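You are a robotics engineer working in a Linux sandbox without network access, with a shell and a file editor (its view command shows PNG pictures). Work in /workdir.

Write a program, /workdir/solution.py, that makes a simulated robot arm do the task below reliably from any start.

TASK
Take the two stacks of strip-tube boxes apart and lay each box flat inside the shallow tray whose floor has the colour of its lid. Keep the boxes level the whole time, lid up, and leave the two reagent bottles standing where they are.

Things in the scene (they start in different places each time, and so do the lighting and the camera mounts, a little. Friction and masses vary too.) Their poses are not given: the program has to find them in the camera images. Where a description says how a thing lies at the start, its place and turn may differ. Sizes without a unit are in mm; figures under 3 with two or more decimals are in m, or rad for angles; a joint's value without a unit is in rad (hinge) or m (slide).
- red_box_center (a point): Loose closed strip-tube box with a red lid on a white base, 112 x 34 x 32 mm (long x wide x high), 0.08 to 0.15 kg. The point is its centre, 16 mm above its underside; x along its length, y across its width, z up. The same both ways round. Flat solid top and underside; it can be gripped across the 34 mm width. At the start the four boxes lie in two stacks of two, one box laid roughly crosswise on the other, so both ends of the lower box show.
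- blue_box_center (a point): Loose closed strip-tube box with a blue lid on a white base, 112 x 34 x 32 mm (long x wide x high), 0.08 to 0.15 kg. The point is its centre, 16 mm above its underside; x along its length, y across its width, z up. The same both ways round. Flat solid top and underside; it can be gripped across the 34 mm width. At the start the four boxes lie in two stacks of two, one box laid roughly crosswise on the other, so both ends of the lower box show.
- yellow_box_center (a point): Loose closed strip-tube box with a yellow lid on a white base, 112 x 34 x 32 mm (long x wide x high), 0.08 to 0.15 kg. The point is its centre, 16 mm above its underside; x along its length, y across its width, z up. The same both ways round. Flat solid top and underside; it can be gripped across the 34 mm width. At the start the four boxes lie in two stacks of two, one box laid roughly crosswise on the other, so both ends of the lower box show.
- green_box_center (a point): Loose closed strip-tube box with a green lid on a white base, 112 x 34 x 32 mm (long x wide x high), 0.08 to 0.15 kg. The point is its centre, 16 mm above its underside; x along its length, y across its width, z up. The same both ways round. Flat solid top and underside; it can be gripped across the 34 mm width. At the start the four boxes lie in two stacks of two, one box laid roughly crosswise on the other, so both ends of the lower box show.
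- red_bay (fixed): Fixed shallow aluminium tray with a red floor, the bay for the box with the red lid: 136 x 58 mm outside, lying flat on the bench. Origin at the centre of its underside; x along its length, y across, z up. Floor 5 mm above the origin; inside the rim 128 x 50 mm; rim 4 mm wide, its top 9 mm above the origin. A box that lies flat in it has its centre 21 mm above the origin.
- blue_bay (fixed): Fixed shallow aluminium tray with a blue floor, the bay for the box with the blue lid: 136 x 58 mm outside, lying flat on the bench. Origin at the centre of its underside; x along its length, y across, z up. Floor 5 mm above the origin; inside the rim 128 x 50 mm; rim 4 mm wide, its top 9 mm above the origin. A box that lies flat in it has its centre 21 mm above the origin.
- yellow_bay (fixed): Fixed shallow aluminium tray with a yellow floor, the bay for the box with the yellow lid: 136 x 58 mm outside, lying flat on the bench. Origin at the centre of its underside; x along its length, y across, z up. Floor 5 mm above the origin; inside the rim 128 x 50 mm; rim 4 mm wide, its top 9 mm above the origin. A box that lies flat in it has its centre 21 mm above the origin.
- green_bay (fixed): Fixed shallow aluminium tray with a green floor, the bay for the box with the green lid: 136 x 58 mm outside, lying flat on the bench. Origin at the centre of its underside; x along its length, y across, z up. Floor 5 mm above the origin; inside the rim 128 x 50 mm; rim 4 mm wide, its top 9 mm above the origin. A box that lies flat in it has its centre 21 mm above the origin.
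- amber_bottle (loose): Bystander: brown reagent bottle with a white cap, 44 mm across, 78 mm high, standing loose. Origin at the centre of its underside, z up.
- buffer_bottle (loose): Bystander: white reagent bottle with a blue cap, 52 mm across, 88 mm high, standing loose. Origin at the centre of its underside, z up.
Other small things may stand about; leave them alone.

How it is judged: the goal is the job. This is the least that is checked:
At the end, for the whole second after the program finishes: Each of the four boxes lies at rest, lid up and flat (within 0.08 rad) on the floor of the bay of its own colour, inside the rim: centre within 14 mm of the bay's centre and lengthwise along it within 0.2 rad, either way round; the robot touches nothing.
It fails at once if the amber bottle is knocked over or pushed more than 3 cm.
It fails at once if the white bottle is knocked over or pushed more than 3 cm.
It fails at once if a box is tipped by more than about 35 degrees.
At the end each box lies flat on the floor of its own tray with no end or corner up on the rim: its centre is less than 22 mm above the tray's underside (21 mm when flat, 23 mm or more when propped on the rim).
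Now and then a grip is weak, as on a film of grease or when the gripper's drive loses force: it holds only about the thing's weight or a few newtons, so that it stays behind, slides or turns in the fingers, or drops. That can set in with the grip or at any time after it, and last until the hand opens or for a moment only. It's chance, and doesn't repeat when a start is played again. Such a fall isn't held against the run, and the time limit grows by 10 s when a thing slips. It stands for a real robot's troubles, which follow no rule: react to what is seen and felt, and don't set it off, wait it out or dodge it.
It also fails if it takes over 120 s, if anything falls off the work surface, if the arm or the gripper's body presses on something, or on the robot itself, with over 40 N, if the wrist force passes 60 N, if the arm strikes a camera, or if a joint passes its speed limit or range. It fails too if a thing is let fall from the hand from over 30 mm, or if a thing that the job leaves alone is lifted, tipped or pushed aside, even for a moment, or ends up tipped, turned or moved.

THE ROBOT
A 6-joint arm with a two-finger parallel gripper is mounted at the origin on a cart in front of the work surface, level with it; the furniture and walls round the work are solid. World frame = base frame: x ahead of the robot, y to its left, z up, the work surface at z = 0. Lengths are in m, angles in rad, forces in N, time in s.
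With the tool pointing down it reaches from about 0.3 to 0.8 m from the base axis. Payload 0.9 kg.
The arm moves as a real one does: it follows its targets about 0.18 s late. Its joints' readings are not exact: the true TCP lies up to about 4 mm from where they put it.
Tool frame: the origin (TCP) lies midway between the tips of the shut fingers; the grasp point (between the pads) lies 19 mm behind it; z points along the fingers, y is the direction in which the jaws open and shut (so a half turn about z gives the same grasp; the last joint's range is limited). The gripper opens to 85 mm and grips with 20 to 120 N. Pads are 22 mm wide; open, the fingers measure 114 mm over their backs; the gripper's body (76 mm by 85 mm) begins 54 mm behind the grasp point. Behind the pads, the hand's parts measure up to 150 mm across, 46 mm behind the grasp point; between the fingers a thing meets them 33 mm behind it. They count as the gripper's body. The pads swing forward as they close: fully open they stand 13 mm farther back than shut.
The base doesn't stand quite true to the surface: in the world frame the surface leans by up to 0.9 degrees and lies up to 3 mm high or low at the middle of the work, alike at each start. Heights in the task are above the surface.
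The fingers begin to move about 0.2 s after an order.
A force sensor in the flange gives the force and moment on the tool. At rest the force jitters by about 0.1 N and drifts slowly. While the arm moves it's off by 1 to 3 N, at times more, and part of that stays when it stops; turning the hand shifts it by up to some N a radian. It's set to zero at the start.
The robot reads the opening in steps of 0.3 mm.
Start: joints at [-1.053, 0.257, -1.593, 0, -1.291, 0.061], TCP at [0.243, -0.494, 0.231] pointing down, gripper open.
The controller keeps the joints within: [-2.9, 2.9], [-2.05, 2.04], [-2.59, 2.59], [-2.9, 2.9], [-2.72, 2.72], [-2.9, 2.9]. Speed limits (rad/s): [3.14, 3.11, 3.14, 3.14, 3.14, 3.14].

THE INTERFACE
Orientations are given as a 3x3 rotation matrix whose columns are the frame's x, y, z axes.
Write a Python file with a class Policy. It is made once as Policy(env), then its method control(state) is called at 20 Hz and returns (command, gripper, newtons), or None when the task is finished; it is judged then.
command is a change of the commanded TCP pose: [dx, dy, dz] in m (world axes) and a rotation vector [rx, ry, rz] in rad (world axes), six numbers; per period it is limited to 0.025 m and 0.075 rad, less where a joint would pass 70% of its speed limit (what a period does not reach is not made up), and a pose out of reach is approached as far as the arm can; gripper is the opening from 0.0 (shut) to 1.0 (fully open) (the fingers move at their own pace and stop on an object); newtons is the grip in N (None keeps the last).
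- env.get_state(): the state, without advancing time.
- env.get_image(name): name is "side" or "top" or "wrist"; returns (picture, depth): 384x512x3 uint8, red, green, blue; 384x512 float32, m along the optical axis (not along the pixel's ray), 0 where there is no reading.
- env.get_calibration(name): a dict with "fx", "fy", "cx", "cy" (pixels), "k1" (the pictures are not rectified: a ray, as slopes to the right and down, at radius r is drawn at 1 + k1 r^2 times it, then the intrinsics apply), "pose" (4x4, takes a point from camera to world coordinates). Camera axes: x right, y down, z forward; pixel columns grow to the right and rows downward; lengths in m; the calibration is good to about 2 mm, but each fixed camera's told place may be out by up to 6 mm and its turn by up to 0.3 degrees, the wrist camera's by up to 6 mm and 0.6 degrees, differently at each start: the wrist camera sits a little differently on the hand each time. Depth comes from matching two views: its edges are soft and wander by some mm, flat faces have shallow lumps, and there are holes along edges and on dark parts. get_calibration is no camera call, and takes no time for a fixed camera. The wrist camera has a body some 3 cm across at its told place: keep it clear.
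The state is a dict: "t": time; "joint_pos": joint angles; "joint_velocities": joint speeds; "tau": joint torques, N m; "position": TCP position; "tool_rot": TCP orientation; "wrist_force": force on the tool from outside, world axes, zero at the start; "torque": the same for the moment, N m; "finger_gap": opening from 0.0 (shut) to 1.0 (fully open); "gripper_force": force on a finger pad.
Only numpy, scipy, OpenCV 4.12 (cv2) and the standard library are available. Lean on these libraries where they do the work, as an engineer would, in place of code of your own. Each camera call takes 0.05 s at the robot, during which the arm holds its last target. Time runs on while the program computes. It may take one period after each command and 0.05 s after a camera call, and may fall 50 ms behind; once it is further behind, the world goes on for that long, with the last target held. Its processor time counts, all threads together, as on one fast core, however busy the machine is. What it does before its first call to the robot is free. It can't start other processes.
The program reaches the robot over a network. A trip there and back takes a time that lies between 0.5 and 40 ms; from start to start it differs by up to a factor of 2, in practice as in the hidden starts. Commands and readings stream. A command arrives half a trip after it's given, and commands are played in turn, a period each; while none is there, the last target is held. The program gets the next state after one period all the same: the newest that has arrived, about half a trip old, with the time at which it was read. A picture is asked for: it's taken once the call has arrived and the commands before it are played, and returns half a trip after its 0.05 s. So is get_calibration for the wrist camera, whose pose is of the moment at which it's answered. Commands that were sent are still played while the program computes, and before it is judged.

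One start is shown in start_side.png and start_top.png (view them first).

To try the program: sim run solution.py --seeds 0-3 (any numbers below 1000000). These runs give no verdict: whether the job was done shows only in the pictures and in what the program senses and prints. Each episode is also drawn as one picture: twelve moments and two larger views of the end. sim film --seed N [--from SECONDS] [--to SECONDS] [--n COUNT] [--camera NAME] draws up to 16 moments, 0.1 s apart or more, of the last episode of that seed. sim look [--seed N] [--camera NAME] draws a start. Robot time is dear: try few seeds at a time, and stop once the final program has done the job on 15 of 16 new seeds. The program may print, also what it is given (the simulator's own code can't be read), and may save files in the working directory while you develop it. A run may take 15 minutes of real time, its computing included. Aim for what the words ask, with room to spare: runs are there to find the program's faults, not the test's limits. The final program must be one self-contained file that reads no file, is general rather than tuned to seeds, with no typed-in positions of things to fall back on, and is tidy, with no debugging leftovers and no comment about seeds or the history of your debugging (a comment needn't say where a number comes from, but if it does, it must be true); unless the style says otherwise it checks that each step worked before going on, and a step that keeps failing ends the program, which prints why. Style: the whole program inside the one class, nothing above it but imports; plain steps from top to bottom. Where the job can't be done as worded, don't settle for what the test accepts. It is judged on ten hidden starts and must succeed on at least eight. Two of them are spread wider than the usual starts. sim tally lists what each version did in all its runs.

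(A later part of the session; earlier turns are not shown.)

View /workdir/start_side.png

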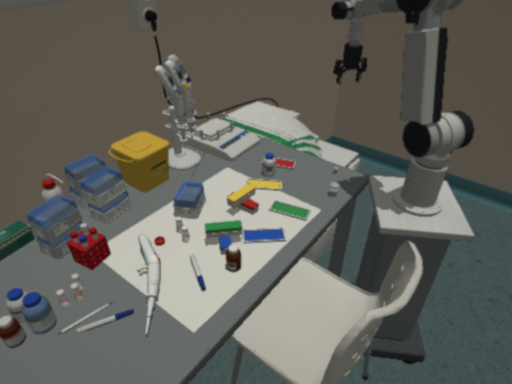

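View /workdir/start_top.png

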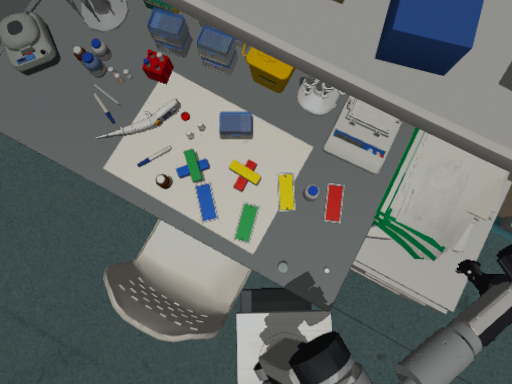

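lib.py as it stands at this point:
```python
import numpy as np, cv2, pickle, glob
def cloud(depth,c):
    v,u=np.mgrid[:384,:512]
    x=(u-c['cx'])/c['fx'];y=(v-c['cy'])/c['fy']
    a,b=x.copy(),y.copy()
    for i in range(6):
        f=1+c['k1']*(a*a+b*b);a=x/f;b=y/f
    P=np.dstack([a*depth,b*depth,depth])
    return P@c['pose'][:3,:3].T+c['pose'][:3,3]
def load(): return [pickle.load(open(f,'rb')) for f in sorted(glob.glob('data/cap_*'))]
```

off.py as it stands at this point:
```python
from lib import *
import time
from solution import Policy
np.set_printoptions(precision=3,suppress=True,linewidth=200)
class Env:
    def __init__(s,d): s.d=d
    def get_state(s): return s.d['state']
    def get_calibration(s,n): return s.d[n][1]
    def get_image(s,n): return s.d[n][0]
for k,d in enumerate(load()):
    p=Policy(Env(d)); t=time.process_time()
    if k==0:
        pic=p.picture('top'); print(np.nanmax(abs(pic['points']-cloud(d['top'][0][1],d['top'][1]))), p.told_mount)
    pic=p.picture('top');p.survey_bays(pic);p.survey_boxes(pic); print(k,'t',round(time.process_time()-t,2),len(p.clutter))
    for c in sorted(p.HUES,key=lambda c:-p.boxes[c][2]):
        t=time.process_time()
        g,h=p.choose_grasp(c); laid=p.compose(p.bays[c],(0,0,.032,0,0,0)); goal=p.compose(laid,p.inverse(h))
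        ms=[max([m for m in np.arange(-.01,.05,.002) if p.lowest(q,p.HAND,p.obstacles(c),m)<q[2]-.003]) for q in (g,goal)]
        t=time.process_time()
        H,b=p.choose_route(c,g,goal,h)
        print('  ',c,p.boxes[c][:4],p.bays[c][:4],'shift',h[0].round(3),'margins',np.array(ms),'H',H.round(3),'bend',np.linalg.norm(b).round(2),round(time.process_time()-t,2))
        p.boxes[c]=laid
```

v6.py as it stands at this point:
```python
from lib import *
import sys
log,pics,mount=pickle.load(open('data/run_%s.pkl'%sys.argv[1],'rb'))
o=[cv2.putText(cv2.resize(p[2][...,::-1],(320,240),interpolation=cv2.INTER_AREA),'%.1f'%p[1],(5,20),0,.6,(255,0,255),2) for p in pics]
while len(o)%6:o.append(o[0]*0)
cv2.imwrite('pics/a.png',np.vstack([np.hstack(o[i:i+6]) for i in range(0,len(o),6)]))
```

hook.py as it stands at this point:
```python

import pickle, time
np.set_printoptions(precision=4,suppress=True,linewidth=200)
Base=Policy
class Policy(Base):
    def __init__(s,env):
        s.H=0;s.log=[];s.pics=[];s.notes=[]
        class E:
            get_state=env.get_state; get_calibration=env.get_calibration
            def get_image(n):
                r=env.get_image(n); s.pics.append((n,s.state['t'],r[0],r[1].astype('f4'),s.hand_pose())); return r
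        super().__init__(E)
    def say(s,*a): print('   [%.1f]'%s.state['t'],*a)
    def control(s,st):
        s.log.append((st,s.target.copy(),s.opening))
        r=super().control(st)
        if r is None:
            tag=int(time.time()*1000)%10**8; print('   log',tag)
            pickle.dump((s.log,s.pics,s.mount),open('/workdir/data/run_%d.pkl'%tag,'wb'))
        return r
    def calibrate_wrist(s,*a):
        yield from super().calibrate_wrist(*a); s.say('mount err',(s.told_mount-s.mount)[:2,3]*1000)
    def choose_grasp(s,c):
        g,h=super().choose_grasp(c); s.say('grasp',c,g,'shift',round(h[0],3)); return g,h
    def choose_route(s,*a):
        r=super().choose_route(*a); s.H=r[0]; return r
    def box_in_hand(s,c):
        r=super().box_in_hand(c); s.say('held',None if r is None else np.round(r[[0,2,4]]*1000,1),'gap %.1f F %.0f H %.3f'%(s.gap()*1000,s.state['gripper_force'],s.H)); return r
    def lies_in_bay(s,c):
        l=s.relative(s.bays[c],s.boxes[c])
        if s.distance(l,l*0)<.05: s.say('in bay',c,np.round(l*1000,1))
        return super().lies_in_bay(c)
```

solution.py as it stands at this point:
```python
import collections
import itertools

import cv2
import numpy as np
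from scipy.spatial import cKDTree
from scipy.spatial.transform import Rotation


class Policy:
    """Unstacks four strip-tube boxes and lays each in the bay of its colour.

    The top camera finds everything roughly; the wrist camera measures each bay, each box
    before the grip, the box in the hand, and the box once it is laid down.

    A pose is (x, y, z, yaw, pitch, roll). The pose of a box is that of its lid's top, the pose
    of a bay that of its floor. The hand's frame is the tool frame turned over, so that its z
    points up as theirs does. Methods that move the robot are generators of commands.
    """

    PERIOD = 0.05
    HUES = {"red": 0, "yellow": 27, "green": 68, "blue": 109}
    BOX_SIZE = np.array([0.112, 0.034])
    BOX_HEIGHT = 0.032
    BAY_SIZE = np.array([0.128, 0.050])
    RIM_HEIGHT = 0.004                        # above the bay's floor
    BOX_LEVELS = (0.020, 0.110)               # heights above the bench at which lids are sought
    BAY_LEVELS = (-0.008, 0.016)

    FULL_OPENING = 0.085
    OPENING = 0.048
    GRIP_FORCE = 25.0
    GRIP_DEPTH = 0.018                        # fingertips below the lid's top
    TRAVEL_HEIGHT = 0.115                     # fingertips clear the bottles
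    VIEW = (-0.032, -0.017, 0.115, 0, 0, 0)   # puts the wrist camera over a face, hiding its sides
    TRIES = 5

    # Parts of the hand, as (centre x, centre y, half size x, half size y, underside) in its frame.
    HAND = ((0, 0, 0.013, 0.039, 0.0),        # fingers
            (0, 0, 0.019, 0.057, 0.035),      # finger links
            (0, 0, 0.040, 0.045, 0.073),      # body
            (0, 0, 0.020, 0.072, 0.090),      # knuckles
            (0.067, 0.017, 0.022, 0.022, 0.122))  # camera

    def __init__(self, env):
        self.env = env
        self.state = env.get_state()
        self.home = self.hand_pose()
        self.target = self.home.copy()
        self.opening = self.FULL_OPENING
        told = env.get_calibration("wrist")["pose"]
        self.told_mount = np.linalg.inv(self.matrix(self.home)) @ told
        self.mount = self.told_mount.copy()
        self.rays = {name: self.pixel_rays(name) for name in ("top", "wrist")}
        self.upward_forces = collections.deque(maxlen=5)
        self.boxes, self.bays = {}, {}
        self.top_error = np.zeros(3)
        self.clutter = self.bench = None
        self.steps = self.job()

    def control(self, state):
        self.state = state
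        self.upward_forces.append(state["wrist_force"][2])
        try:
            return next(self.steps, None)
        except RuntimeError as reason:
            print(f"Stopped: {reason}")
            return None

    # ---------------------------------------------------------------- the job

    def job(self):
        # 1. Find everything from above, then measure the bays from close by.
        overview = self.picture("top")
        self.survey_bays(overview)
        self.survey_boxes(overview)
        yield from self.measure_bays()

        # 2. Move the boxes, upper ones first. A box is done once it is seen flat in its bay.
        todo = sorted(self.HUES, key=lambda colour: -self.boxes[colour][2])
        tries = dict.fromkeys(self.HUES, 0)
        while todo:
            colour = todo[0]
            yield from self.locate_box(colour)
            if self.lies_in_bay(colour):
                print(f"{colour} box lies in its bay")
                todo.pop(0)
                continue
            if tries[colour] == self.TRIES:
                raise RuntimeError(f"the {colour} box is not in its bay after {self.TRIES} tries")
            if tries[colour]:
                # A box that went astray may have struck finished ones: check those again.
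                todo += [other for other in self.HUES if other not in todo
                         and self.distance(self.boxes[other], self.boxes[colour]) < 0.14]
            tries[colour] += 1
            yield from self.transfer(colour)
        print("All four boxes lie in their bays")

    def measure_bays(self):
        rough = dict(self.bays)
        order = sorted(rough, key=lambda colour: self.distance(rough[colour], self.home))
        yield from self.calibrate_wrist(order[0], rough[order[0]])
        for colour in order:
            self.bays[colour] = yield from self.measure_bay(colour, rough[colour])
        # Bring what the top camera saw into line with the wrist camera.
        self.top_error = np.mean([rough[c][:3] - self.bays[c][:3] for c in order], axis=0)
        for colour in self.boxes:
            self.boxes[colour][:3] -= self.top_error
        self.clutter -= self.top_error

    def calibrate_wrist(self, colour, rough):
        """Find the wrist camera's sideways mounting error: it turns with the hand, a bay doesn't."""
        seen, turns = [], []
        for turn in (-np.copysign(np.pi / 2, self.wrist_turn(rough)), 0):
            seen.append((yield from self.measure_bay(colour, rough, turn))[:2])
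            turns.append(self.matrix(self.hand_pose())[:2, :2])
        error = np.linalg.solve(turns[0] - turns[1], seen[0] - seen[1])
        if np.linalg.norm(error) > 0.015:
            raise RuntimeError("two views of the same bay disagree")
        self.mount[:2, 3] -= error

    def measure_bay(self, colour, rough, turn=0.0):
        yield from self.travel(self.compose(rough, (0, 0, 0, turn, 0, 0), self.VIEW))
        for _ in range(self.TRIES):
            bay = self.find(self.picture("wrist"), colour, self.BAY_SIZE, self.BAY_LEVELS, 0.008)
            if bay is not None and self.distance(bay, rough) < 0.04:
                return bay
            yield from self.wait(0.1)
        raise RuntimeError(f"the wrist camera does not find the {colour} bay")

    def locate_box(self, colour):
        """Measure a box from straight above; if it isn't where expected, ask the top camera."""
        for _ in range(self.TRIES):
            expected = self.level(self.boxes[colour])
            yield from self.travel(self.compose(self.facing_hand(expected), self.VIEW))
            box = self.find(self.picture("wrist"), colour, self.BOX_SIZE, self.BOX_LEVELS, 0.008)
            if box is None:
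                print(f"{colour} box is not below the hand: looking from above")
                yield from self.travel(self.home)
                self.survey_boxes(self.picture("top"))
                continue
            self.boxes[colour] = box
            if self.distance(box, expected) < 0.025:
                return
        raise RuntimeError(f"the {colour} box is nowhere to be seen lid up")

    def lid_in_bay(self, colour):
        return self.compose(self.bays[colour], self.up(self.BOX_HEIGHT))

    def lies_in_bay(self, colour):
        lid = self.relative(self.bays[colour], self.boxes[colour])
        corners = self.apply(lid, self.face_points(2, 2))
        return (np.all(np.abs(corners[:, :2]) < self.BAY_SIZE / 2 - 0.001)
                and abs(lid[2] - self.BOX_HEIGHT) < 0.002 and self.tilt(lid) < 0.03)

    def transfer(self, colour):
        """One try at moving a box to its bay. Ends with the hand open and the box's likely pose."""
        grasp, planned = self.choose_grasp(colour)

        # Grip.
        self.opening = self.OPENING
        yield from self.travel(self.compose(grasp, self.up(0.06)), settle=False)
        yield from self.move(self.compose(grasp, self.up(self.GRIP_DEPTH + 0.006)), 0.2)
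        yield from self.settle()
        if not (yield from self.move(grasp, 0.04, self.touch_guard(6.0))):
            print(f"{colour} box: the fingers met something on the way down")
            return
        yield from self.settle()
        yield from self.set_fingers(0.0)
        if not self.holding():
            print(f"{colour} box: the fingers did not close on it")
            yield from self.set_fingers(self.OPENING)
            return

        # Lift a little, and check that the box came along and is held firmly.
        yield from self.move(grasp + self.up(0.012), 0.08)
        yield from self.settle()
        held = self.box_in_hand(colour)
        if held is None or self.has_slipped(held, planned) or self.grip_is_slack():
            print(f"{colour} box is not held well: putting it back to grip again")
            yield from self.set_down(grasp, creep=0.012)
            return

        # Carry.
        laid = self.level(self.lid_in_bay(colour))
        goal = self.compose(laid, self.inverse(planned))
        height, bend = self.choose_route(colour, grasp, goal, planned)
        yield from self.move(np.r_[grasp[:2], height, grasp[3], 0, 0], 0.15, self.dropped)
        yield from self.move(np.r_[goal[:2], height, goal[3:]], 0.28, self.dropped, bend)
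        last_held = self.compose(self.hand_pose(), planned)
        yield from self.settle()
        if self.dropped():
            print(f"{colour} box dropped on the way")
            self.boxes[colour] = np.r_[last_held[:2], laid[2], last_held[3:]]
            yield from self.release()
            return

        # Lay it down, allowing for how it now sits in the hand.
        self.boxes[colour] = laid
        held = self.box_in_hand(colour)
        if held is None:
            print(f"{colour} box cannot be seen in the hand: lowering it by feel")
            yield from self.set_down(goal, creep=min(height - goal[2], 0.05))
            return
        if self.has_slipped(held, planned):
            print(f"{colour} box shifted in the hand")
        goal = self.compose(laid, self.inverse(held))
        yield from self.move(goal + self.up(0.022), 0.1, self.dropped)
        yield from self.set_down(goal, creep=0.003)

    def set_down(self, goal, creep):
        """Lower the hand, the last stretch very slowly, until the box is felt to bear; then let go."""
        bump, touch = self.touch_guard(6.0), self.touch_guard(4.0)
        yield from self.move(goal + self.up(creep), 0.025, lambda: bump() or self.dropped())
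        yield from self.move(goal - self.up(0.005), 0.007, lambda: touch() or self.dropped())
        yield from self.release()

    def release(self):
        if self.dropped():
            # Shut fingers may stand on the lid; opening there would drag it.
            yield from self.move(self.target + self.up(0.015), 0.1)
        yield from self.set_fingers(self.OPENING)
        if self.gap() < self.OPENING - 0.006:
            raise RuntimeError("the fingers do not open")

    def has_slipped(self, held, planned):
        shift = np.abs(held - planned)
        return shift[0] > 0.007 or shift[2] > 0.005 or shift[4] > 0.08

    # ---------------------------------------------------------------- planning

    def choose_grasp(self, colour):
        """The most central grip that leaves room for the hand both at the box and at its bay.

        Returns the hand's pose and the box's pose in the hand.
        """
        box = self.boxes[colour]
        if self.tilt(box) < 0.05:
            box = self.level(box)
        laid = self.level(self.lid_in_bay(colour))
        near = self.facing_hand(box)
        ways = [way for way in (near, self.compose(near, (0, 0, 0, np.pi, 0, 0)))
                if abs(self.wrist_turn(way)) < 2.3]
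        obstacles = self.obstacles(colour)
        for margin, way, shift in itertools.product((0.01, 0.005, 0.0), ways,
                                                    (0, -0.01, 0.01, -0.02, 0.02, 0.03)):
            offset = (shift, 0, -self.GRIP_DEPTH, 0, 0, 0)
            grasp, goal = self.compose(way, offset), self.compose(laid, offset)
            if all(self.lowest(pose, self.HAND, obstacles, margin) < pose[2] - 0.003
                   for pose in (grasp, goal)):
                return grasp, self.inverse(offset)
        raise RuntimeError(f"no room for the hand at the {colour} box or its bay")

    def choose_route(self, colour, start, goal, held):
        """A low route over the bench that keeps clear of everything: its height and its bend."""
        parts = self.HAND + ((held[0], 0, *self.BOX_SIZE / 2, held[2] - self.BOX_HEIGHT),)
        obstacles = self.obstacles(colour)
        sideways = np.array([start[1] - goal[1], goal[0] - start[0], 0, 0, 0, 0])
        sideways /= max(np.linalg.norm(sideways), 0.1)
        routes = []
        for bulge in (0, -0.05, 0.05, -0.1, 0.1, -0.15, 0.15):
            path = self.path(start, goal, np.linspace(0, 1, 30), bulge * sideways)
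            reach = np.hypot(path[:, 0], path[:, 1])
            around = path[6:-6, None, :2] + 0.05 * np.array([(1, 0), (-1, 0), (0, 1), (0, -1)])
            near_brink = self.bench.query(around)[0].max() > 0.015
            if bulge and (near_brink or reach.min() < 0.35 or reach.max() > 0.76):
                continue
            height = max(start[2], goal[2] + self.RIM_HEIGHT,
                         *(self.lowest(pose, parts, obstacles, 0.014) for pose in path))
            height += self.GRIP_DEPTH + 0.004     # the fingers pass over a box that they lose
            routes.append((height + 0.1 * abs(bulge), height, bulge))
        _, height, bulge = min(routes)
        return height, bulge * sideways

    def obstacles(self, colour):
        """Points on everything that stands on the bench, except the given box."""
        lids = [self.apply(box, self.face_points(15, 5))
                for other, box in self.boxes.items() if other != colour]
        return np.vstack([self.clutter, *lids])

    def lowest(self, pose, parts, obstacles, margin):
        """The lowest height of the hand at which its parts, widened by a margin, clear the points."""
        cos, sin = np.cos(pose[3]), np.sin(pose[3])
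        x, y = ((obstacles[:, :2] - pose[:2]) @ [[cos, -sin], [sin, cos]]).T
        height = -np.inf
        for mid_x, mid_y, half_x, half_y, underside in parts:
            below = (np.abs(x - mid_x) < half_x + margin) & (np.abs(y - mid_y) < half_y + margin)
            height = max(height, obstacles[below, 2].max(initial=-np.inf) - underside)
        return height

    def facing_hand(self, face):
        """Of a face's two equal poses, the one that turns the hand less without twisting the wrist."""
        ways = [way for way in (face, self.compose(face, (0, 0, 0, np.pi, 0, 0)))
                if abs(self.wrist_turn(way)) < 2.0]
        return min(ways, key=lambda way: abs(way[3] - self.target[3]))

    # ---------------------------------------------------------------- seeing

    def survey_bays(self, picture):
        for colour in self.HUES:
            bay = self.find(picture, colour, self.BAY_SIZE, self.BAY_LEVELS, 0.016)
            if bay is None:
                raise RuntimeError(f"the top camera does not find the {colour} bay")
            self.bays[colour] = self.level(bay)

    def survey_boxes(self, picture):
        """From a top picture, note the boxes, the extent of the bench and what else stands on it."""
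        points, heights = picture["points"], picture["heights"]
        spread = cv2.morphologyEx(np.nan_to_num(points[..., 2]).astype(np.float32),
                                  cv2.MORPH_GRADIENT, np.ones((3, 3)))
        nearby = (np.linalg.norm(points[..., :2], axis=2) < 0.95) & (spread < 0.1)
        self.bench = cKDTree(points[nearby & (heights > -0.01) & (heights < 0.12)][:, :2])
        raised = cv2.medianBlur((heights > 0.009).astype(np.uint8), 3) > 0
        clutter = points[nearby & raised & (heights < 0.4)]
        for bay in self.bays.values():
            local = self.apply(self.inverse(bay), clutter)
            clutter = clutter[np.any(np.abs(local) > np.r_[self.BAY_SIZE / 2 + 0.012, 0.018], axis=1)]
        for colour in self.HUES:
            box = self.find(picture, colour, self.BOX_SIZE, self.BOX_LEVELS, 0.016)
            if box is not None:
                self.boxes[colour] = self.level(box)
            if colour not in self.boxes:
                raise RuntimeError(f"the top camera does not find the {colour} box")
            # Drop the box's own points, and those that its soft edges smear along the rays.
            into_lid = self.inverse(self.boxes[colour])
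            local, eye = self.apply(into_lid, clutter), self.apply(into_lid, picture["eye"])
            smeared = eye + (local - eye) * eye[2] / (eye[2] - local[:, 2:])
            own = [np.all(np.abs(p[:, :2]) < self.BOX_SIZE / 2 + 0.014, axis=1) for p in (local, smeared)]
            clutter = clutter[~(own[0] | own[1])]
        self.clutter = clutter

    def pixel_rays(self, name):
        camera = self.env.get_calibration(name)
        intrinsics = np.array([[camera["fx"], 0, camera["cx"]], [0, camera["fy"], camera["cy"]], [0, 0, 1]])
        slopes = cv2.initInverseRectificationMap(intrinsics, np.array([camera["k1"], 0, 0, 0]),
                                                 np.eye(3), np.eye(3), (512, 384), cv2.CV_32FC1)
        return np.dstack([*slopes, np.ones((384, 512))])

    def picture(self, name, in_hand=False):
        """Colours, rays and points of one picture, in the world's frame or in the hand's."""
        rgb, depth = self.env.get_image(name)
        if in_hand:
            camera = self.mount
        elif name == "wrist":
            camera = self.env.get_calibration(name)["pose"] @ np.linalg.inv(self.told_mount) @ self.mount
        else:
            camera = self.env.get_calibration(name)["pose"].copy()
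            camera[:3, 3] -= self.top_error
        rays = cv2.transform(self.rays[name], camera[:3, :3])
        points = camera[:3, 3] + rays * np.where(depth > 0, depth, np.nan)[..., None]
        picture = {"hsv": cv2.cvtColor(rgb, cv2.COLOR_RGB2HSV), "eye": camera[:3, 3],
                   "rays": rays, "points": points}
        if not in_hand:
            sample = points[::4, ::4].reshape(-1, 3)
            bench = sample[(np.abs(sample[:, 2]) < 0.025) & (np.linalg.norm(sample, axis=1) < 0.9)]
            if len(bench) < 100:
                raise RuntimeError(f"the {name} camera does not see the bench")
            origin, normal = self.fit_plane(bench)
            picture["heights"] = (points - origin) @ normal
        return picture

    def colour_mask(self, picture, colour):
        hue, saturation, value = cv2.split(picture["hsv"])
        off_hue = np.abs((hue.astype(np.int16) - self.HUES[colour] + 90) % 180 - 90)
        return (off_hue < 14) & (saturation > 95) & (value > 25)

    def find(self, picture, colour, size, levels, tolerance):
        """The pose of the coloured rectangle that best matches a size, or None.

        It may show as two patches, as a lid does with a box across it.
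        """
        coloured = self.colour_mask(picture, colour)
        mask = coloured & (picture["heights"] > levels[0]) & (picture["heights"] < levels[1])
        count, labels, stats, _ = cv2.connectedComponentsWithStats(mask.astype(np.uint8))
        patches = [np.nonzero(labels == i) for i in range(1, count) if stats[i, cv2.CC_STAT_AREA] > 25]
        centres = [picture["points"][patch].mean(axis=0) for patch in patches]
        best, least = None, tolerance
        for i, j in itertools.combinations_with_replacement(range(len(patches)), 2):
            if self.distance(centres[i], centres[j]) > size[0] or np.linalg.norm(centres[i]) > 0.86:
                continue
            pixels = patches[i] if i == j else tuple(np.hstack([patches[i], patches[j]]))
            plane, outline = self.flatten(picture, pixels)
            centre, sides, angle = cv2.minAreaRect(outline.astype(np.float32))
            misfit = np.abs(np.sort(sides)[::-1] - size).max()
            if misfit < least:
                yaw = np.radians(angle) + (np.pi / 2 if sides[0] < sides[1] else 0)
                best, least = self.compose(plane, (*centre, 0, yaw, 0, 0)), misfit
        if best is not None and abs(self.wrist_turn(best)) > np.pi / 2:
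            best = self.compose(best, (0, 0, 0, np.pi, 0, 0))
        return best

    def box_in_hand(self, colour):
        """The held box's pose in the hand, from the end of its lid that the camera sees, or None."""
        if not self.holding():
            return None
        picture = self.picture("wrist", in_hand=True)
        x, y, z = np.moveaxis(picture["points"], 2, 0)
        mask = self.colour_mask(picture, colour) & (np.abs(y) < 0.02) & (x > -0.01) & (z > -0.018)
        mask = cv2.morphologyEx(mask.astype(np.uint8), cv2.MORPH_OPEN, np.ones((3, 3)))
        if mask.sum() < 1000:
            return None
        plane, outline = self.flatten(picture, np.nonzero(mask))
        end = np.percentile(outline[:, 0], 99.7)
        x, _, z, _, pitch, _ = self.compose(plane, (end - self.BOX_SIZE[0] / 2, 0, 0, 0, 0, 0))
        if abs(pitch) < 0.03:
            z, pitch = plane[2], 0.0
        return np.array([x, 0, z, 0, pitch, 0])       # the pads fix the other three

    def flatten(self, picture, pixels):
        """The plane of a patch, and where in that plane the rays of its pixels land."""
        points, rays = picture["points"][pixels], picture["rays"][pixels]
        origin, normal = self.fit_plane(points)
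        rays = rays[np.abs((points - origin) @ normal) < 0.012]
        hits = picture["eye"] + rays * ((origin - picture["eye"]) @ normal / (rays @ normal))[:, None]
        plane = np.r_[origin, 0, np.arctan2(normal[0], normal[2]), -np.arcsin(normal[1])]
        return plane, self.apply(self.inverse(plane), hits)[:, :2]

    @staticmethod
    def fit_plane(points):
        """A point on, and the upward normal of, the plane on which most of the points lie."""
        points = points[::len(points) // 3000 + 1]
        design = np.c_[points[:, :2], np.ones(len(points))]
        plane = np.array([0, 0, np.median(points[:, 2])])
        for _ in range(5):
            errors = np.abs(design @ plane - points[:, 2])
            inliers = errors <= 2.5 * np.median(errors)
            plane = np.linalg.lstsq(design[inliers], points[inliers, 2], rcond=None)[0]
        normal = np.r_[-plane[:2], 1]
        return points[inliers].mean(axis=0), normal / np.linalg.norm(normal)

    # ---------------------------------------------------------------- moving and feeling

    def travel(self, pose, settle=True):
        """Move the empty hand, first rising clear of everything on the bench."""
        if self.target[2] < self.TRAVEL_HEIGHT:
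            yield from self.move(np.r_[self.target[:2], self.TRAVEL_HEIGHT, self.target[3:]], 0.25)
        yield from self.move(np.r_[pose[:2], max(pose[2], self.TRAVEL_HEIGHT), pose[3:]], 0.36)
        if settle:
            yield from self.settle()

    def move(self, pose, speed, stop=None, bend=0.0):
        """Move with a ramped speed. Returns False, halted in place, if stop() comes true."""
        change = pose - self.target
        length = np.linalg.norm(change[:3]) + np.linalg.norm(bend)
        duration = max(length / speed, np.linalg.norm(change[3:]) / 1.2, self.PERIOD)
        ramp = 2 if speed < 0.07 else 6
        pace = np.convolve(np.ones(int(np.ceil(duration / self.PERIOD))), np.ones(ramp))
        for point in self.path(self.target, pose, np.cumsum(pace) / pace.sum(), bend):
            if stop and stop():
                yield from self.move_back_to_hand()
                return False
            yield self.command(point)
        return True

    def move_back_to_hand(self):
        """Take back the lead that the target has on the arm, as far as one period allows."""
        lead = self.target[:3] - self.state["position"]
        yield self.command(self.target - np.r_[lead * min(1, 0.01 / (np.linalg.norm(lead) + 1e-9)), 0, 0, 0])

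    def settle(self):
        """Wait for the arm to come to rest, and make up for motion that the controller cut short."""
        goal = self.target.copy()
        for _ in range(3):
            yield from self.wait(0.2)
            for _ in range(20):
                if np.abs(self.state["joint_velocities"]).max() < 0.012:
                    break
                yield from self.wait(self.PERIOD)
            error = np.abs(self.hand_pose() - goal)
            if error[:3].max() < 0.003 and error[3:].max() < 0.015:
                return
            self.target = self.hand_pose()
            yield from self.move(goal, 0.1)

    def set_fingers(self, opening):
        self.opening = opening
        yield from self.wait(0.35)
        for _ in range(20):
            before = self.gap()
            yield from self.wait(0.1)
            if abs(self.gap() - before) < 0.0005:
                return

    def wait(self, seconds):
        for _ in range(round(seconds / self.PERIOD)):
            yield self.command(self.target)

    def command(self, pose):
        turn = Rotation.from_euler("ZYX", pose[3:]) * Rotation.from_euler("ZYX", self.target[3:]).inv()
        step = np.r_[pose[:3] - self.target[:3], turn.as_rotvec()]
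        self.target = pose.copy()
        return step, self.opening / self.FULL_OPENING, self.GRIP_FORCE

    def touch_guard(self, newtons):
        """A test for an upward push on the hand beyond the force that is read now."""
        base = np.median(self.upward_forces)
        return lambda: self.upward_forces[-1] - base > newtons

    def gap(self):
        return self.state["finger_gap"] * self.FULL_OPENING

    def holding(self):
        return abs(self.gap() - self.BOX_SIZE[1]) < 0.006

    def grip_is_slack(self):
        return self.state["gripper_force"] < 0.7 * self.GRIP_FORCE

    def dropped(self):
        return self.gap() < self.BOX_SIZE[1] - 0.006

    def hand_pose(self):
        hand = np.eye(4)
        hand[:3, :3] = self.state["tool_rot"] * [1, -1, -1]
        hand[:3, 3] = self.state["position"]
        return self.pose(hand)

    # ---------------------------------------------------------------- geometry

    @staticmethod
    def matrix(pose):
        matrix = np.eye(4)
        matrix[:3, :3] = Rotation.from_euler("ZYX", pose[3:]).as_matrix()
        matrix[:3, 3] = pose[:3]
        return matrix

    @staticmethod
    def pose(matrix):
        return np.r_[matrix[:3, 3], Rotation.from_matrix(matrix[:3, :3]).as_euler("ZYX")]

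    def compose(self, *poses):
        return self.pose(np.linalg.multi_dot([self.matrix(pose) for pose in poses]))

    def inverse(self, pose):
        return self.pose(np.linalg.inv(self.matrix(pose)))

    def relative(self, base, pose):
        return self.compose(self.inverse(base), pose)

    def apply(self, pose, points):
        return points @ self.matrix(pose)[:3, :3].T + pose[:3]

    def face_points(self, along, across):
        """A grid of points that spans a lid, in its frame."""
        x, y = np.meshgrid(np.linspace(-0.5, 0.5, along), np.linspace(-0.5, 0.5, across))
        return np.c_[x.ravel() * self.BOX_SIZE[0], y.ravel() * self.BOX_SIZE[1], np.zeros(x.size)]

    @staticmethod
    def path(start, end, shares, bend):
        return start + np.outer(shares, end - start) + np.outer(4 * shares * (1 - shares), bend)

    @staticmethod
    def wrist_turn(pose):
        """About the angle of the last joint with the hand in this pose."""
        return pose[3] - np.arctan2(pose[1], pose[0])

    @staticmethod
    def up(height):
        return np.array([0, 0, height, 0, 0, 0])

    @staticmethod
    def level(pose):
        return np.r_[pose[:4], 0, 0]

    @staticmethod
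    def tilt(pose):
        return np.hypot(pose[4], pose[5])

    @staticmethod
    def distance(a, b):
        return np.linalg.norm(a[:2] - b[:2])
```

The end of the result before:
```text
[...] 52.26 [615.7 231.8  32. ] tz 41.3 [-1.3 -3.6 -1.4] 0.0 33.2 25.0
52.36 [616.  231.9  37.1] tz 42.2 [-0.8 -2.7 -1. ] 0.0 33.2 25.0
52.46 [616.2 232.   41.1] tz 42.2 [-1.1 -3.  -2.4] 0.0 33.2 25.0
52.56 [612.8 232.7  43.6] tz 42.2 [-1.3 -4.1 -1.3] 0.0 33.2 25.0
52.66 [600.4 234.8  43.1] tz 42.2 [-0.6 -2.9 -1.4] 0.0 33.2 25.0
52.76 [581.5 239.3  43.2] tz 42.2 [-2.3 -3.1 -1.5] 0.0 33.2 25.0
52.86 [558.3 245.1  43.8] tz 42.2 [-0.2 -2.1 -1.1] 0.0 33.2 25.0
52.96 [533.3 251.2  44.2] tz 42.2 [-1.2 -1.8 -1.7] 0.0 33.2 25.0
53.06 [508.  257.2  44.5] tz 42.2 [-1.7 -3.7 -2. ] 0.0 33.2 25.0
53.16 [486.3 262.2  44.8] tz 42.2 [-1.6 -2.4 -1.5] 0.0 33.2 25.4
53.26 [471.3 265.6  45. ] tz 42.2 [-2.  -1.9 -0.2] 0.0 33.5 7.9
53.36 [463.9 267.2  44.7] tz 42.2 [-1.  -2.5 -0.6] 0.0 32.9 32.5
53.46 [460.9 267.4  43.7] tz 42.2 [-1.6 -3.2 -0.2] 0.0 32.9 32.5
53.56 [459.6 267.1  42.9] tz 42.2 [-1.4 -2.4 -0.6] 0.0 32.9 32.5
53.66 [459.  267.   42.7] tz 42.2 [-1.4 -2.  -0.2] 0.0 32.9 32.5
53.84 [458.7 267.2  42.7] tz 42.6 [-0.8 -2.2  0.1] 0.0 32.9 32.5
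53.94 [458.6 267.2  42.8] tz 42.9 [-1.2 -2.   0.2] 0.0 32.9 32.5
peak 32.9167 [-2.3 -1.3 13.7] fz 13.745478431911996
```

```bash
cd /workdir; cat > ed.py <<'E'
s=open('solution.py').read()
def rep(a,b):
    global s
    assert s.count(a)==1,(s.count(a),a)
    s=s.replace(a,b)
def span(a,b,new):
    global s
    i=s.index(a);j=s.index(b,i);s=s[:i]+new+s[j:]
rep("from scipy.spatial import cKDTree","from scipy import ndimage, sparse\nfrom scipy.sparse.csgraph import dijkstra\nfrom scipy.spatial import cKDTree")
rep("    TRAVEL_HEIGHT =","    CARRY_GAP = 0.015                         # under a carried box: small, so that a fall is short\n    TRAVEL_HEIGHT =")
rep('''        grasp, planned = self.choose_grasp(colour)
''','''        grasp, planned = self.choose_grasp(colour)
        laid = self.lid_in_bay(colour)
        goal = self.compose(laid, self.inverse(planned))
        route = self.choose_route(colour, grasp, goal, planned)
''')
span("        # Carry.","        yield from self.settle()\n        if self.dropped",'''        # Carry.
        yield from self.follow(route, 0.13, self.dropped)
        last_held = self.compose(self.hand_pose(self.recent[0]), planned)
''')
rep("creep=min(height - goal[2], 0.05))","creep=self.target[2] - goal[2])")
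rep("goal + self.up(0.022), 0.1","goal + self.up(self.RIM_HEIGHT + self.CARRY_GAP), 0.1")
rep("return self.compose(self.bays[colour], self.up(self.BOX_HEIGHT))","return self.level(self.bays[colour]) + self.up(self.BOX_HEIGHT)")
rep("laid = self.level(self.lid_in_bay(colour))\n        near","laid = self.lid_in_bay(colour)\n        near")
span("    def choose_route","    def obstacles",'''    def choose_route(self, colour, start, goal, held):
        """Poses that take the box round things where it can, and always just above what is below."""
        parts = self.HAND + ((held[0], 0, *self.BOX_SIZE / 2, held[2] - self.BOX_HEIGHT),)
        rims = [self.apply(bay + self.up(self.RIM_HEIGHT), self.grid(self.BAY_SIZE + 0.008, 20, 9))
                for bay in self.bays.values()]
        obstacles = np.vstack([self.obstacles(colour), *rims])

        # Map the heights above the bench. Beyond its edge or the arm's reach counts as high.
        cell = 0.01
        corner = np.minimum(start[:2], goal[:2]) - 0.18
        shape = np.round((np.maximum(start[:2], goal[:2]) + 0.18 - corner) / cell).astype(int)
        places = corner + cell * np.moveaxis(np.indices(shape), 0, 2)
        reach = np.linalg.norm(places, axis=2)
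        unsafe = (self.bench.query(places)[0] > 0.015) | (reach < 0.3) | (reach > 0.8)
        terrain = np.where(unsafe, 0.04, 0).astype(np.float32)
        cells = np.round((obstacles[:, :2] - corner) / cell).astype(int)
        on_map = np.all((cells >= 0) & (cells < shape), axis=1)
        bench_level = self.bays[colour][2] - self.FLOOR_HEIGHT
        np.maximum.at(terrain, tuple(cells[on_map].T), obstacles[on_map, 2] - bench_level)

        # For each yaw on the way, how high the box must be lifted at each place.
        yaws = np.linspace(start[3], goal[3], int(abs(goal[3] - start[3]) / 0.2) + 2)
        around = cell * (np.moveaxis(np.indices((25, 25)), 0, 2) - 12)
        lifts = np.zeros((len(yaws), *shape))
        for lift, yaw in zip(lifts, yaws):
            for part in parts:
                footprint = self.under(part, around, yaw, 0.02).astype(np.uint8)
                np.maximum(lift, cv2.dilate(terrain, footprint) - (part[4] - parts[-1][4]), out=lift)

        # Take the cheapest way, round its corners, and set its heights.
        first = (0, *np.round((start[:2] - corner) / cell).astype(int))
        last = (len(yaws) - 1, *np.round((goal[:2] - corner) / cell).astype(int))
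        way = self.cheapest_way(1 + lifts / 0.008, yaws, first, last)
        route = np.array([(*places[i, j], 0, yaws[k], 0, 0) for k, i, j in way])
        route = np.vstack([[self.level(start)] * 3, route[1:-1], [goal] * 3])
        route = ndimage.uniform_filter1d(route, 5, axis=0, mode="nearest")
        heights = [max(self.lowest(pose, parts, obstacles, 0.01), goal[2] + self.RIM_HEIGHT) for pose in route]
        heights[0] = max(heights[0], start[2])
        route[:, 2] = ndimage.maximum_filter1d(heights, 3) + self.CARRY_GAP
        return route

    @staticmethod
    def cheapest_way(costs, yaws, first, last):
        """Cells (yaw, x, y) from first to last. Sideways steps cost more: a box rolls that way."""
        cells = np.indices(costs.shape).reshape(3, -1).T
        steps = [(1, 0, 0)] + [(0, i, j) for i in (-1, 0, 1) for j in (-1, 0, 1) if i or j]
        starts, ends, weights = [], [], []
        for step in steps:
            start = np.flatnonzero(np.all((cells + step >= 0) & (cells + step < costs.shape), axis=1))
            end = np.ravel_multi_index((cells[start] + step).T, costs.shape)
            sideways = np.abs(step[1] * np.sin(yaws) - step[2] * np.cos(yaws))[cells[start, 0]]
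            starts.append(start)
            ends.append(end)
            weights.append((np.linalg.norm(step) + 0.5 * sideways) * costs.flat[end])
        graph = sparse.csr_matrix((np.hstack(weights), (np.hstack(starts), np.hstack(ends))),
                                  shape=(costs.size, costs.size))
        first, last = (np.ravel_multi_index(cell, costs.shape) for cell in (first, last))
        _, before = dijkstra(graph, indices=first, return_predecessors=True)
        way = [last]
        while way[-1] != first:
            way.append(before[way[-1]])
        return cells[way[::-1]]

''')
span("        cos, sin = np.cos(pose[3])","    def facing_hand",'''        near = obstacles[np.all(np.abs(obstacles[:, :2] - pose[:2]) < 0.13, axis=1)]
        return max(near[self.under(part, near[:, :2] - pose[:2], pose[3], margin), 2].max(initial=-np.inf)
                   - part[4] for part in parts)

    @staticmethod
    def under(part, offsets, yaw, margin):
        """Which of the horizontal offsets from the hand lie under one of its parts."""
        local = offsets @ [[np.cos(yaw), -np.sin(yaw)], [np.sin(yaw), np.cos(yaw)]]
        return np.all(np.abs(local - part[:2]) < np.add(part[2:4], margin), axis=-1)

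''')
rep("    RIM_HEIGHT = 0.004 ","    FLOOR_HEIGHT = 0.005                      # of a bay, above the bench\n    RIM_HEIGHT = 0.004 ")
rep("self.face_points(15, 5)","self.grid(self.BOX_SIZE, 15, 5)")
rep("self.face_points(2, 2)","self.grid(self.BOX_SIZE, 2, 2)")
span("    def face_points","    @staticmethod\n    def wrist_turn",'''    @staticmethod
    def grid(size, along, across):
        """Points that span a rectangle, in its frame."""
        x, y = np.meshgrid(np.linspace(-0.5, 0.5, along), np.linspace(-0.5, 0.5, across))
        return np.c_[x.ravel() * size[0], y.ravel() * size[1], np.zeros(x.size)]

''')
span("    def move(self","            if stop and stop()",'''    def move(self, pose, speed, stop=None):
        return (yield from self.follow([pose], speed, stop))

    def follow(self, poses, speed, stop=None):
        """Pass through poses with a ramped speed. Returns False, halted, if stop() comes true."""
        poses = np.vstack([self.target, poses])
        legs = np.diff(poses, axis=0)
        durations = np.maximum(np.linalg.norm(legs[:, :3], axis=1) / speed,
                               np.linalg.norm(legs[:, 3:], axis=1) / self.TURN_SPEED)
        times = np.r_[0, np.cumsum(durations + 1e-6)]
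        ramp = 2 if speed < 0.07 else 6
        pace = np.convolve(np.ones(int(np.ceil(times[-1] / self.PERIOD))), np.ones(ramp))
        for time in np.cumsum(pace) / pace.sum() * times[-1]:
''')
rep("yield self.command(point)","yield self.command(np.array([np.interp(time, times, axis) for axis in poses.T]))")
rep("    TRIES = 5","    TURN_SPEED = 1.2\n    TRIES = 5")
rep('''        self.state = env.get_state()
        self.home = self.hand_pose()''','''        self.state = env.get_state()
        self.recent = collections.deque([self.state], maxlen=5)
        self.home = self.hand_pose(self.state)''')
rep("        self.upward_forces = collections.deque(maxlen=5)\n","")
rep('self.upward_forces.append(state["wrist_force"][2])','self.recent.append(state)')
rep("np.median(self.upward_forces)",'np.median([state["wrist_force"][2] for state in self.recent])')
rep("self.upward_forces[-1]",'self.state["wrist_force"][2]')
s=s.replace("self.hand_pose()","self.hand_pose(self.state)")
rep('''def hand_pose(self):
        hand = np.eye(4)
        hand[:3, :3] = self.state["tool_rot"] * [1, -1, -1]
        hand[:3, 3] = self.state["position"]''','''def hand_pose(self, state):
        hand = np.eye(4)
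        hand[:3, :3] = state["tool_rot"] * [1, -1, -1]
        hand[:3, 3] = state["position"]''')
open('solution.py','w').write(s)
E
python3 ed.py
sed -i 's/s.hand_pose()/s.hand_pose(s.state)/; s/s.H=r\[0\]/s.H=r[:,2].max()/' hook.py
cat > off.py <<'E'
from lib import *
import time
from solution import Policy
class Env:
    def __init__(s,d): s.d=d
    def get_state(s): return s.d['state']
    def get_calibration(s,n): return s.d[n][1]
    def get_image(s,n): return s.d[n][0]
o=[];px=lambda q:np.c_[(.5-q[:,1])*600,(.85-q[:,0])*600].astype('i4')
col=dict(red=(0,0,255),green=(0,255,0),blue=(255,100,0),yellow=(0,255,255))
for k,d in enumerate(load()):
    p=Policy(Env(d));pic=p.picture('top');p.survey_bays(pic);p.survey_boxes(pic)
    M=np.zeros((330,500,3),'u1')
    for q in px(p.bench.data[::2]): cv2.circle(M,tuple(q.tolist()),2,(40,40,40),-1)
    for q in px(p.clutter): cv2.circle(M,tuple(q.tolist()),1,(160,160,160),-1)
    for c in col:
        for b,sz in((p.boxes[c],p.BOX_SIZE),(p.bays[c],p.BAY_SIZE+.008)): cv2.polylines(M,[px(p.apply(b,p.grid(sz,2,2))[[0,1,3,2]])],True,col[c])
    out=[]
    for c in sorted(p.HUES,key=lambda c:-p.boxes[c][2]):
        t=time.process_time()
        g,h=p.choose_grasp(c); laid=p.lid_in_bay(c); goal=p.compose(laid,p.inverse(h))
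        r=p.choose_route(c,g,goal,h)
        out.append('%s z %.0f/%.0f L %.2f t %.2f'%(c,1000*(r[:,2].max()-goal[2]+.005),1000*(np.median(r[:,2])-goal[2]+.005),np.linalg.norm(np.diff(r[:,:3],axis=0),axis=1).sum(),time.process_time()-t))
        cv2.polylines(M,[px(r)],False,col[c],2)
        for q in r[::5]: cv2.polylines(M,[px(p.apply(q,np.array([[.02,0,0],[-.02,0,0]])))],False,col[c],1)
        p.boxes[c]=laid
    print(k,out);o.append(M)
cv2.imwrite('pics/a.png',np.vstack([np.hstack(o[i:i+4]) for i in(0,4,8)]))
E
OMP_NUM_THREADS=1 python3 off.py
```

View /workdir/pics/a.png

```text
0 ['green z 52/25 L 0.36 t 0.06', 'yellow z 46/24 L 0.37 t 0.06', 'red z 24/24 L 0.23 t 0.03', 'blue z 24/24 L 0.12 t 0.02']
1 ['green z 49/24 L 0.18 t 0.02', 'yellow z 52/52 L 0.28 t 0.04', 'red z 24/24 L 0.17 t 0.03', 'blue z 24/24 L 0.45 t 0.05']
2 ['green z 49/24 L 0.18 t 0.04', 'yellow z 49/24 L 0.22 t 0.03', 'blue z 24/24 L 0.17 t 0.02', 'red z 24/24 L 0.66 t 0.07']
3 ['green z 47/24 L 0.38 t 0.07', 'yellow z 49/37 L 0.17 t 0.03', 'red z 24/24 L 0.29 t 0.03', 'blue z 24/24 L 0.13 t 0.02']
4 ['yellow z 50/48 L 0.26 t 0.05', 'green z 46/24 L 0.24 t 0.04', 'red z 24/24 L 0.36 t 0.04', 'blue z 24/24 L 0.19 t 0.02']
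5 ['yellow z 49/25 L 0.44 t 0.06', 'green z 45/24 L 0.35 t 0.05', 'blue z 24/24 L 0.17 t 0.03', 'red z 24/24 L 0.19 t 0.02']
6 ['yellow z 50/27 L 0.26 t 0.03', 'green z 43/24 L 0.53 t 0.05', 'blue z 24/24 L 0.14 t 0.02', 'red z 24/24 L 0.15 t 0.02']
7 ['yellow z 46/24 L 0.23 t 0.04', 'green z 52/24 L 0.20 t 0.04', 'red z 24/24 L 0.15 t 0.02', 'blue z 24/24 L 0.22 t 0.02']
8 ['yellow z 51/26 L 0.46 t 0.04', 'green z 48/24 L 0.37 t 0.04', 'blue z 24/24 L 0.27 t 0.03', 'red z 24/24 L 0.42 t 0.05']
9 ['yellow z 50/25 L 0.31 t 0.03', 'green z 46/24 L 0.51 t 0.07', 'red z 24/24 L 0.16 t 0.04', 'blue z 50/24 L 0.51 t 0.04']
10 ['yellow z 49/36 L 0.28 t 0.04', 'green z 50/24 L 0.35 t 0.03', 'blue z 24/24 L 0.34 t 0.05', 'red z 24/24 L 0.18 t 0.03']
11 ['green z 51/24 L 0.42 t 0.05', 'yellow z 46/24 L 0.36 t 0.05', 'blue z 24/24 L 0.22 t 0.03', 'red z 24/24 L 0.49 t 0.04']
```

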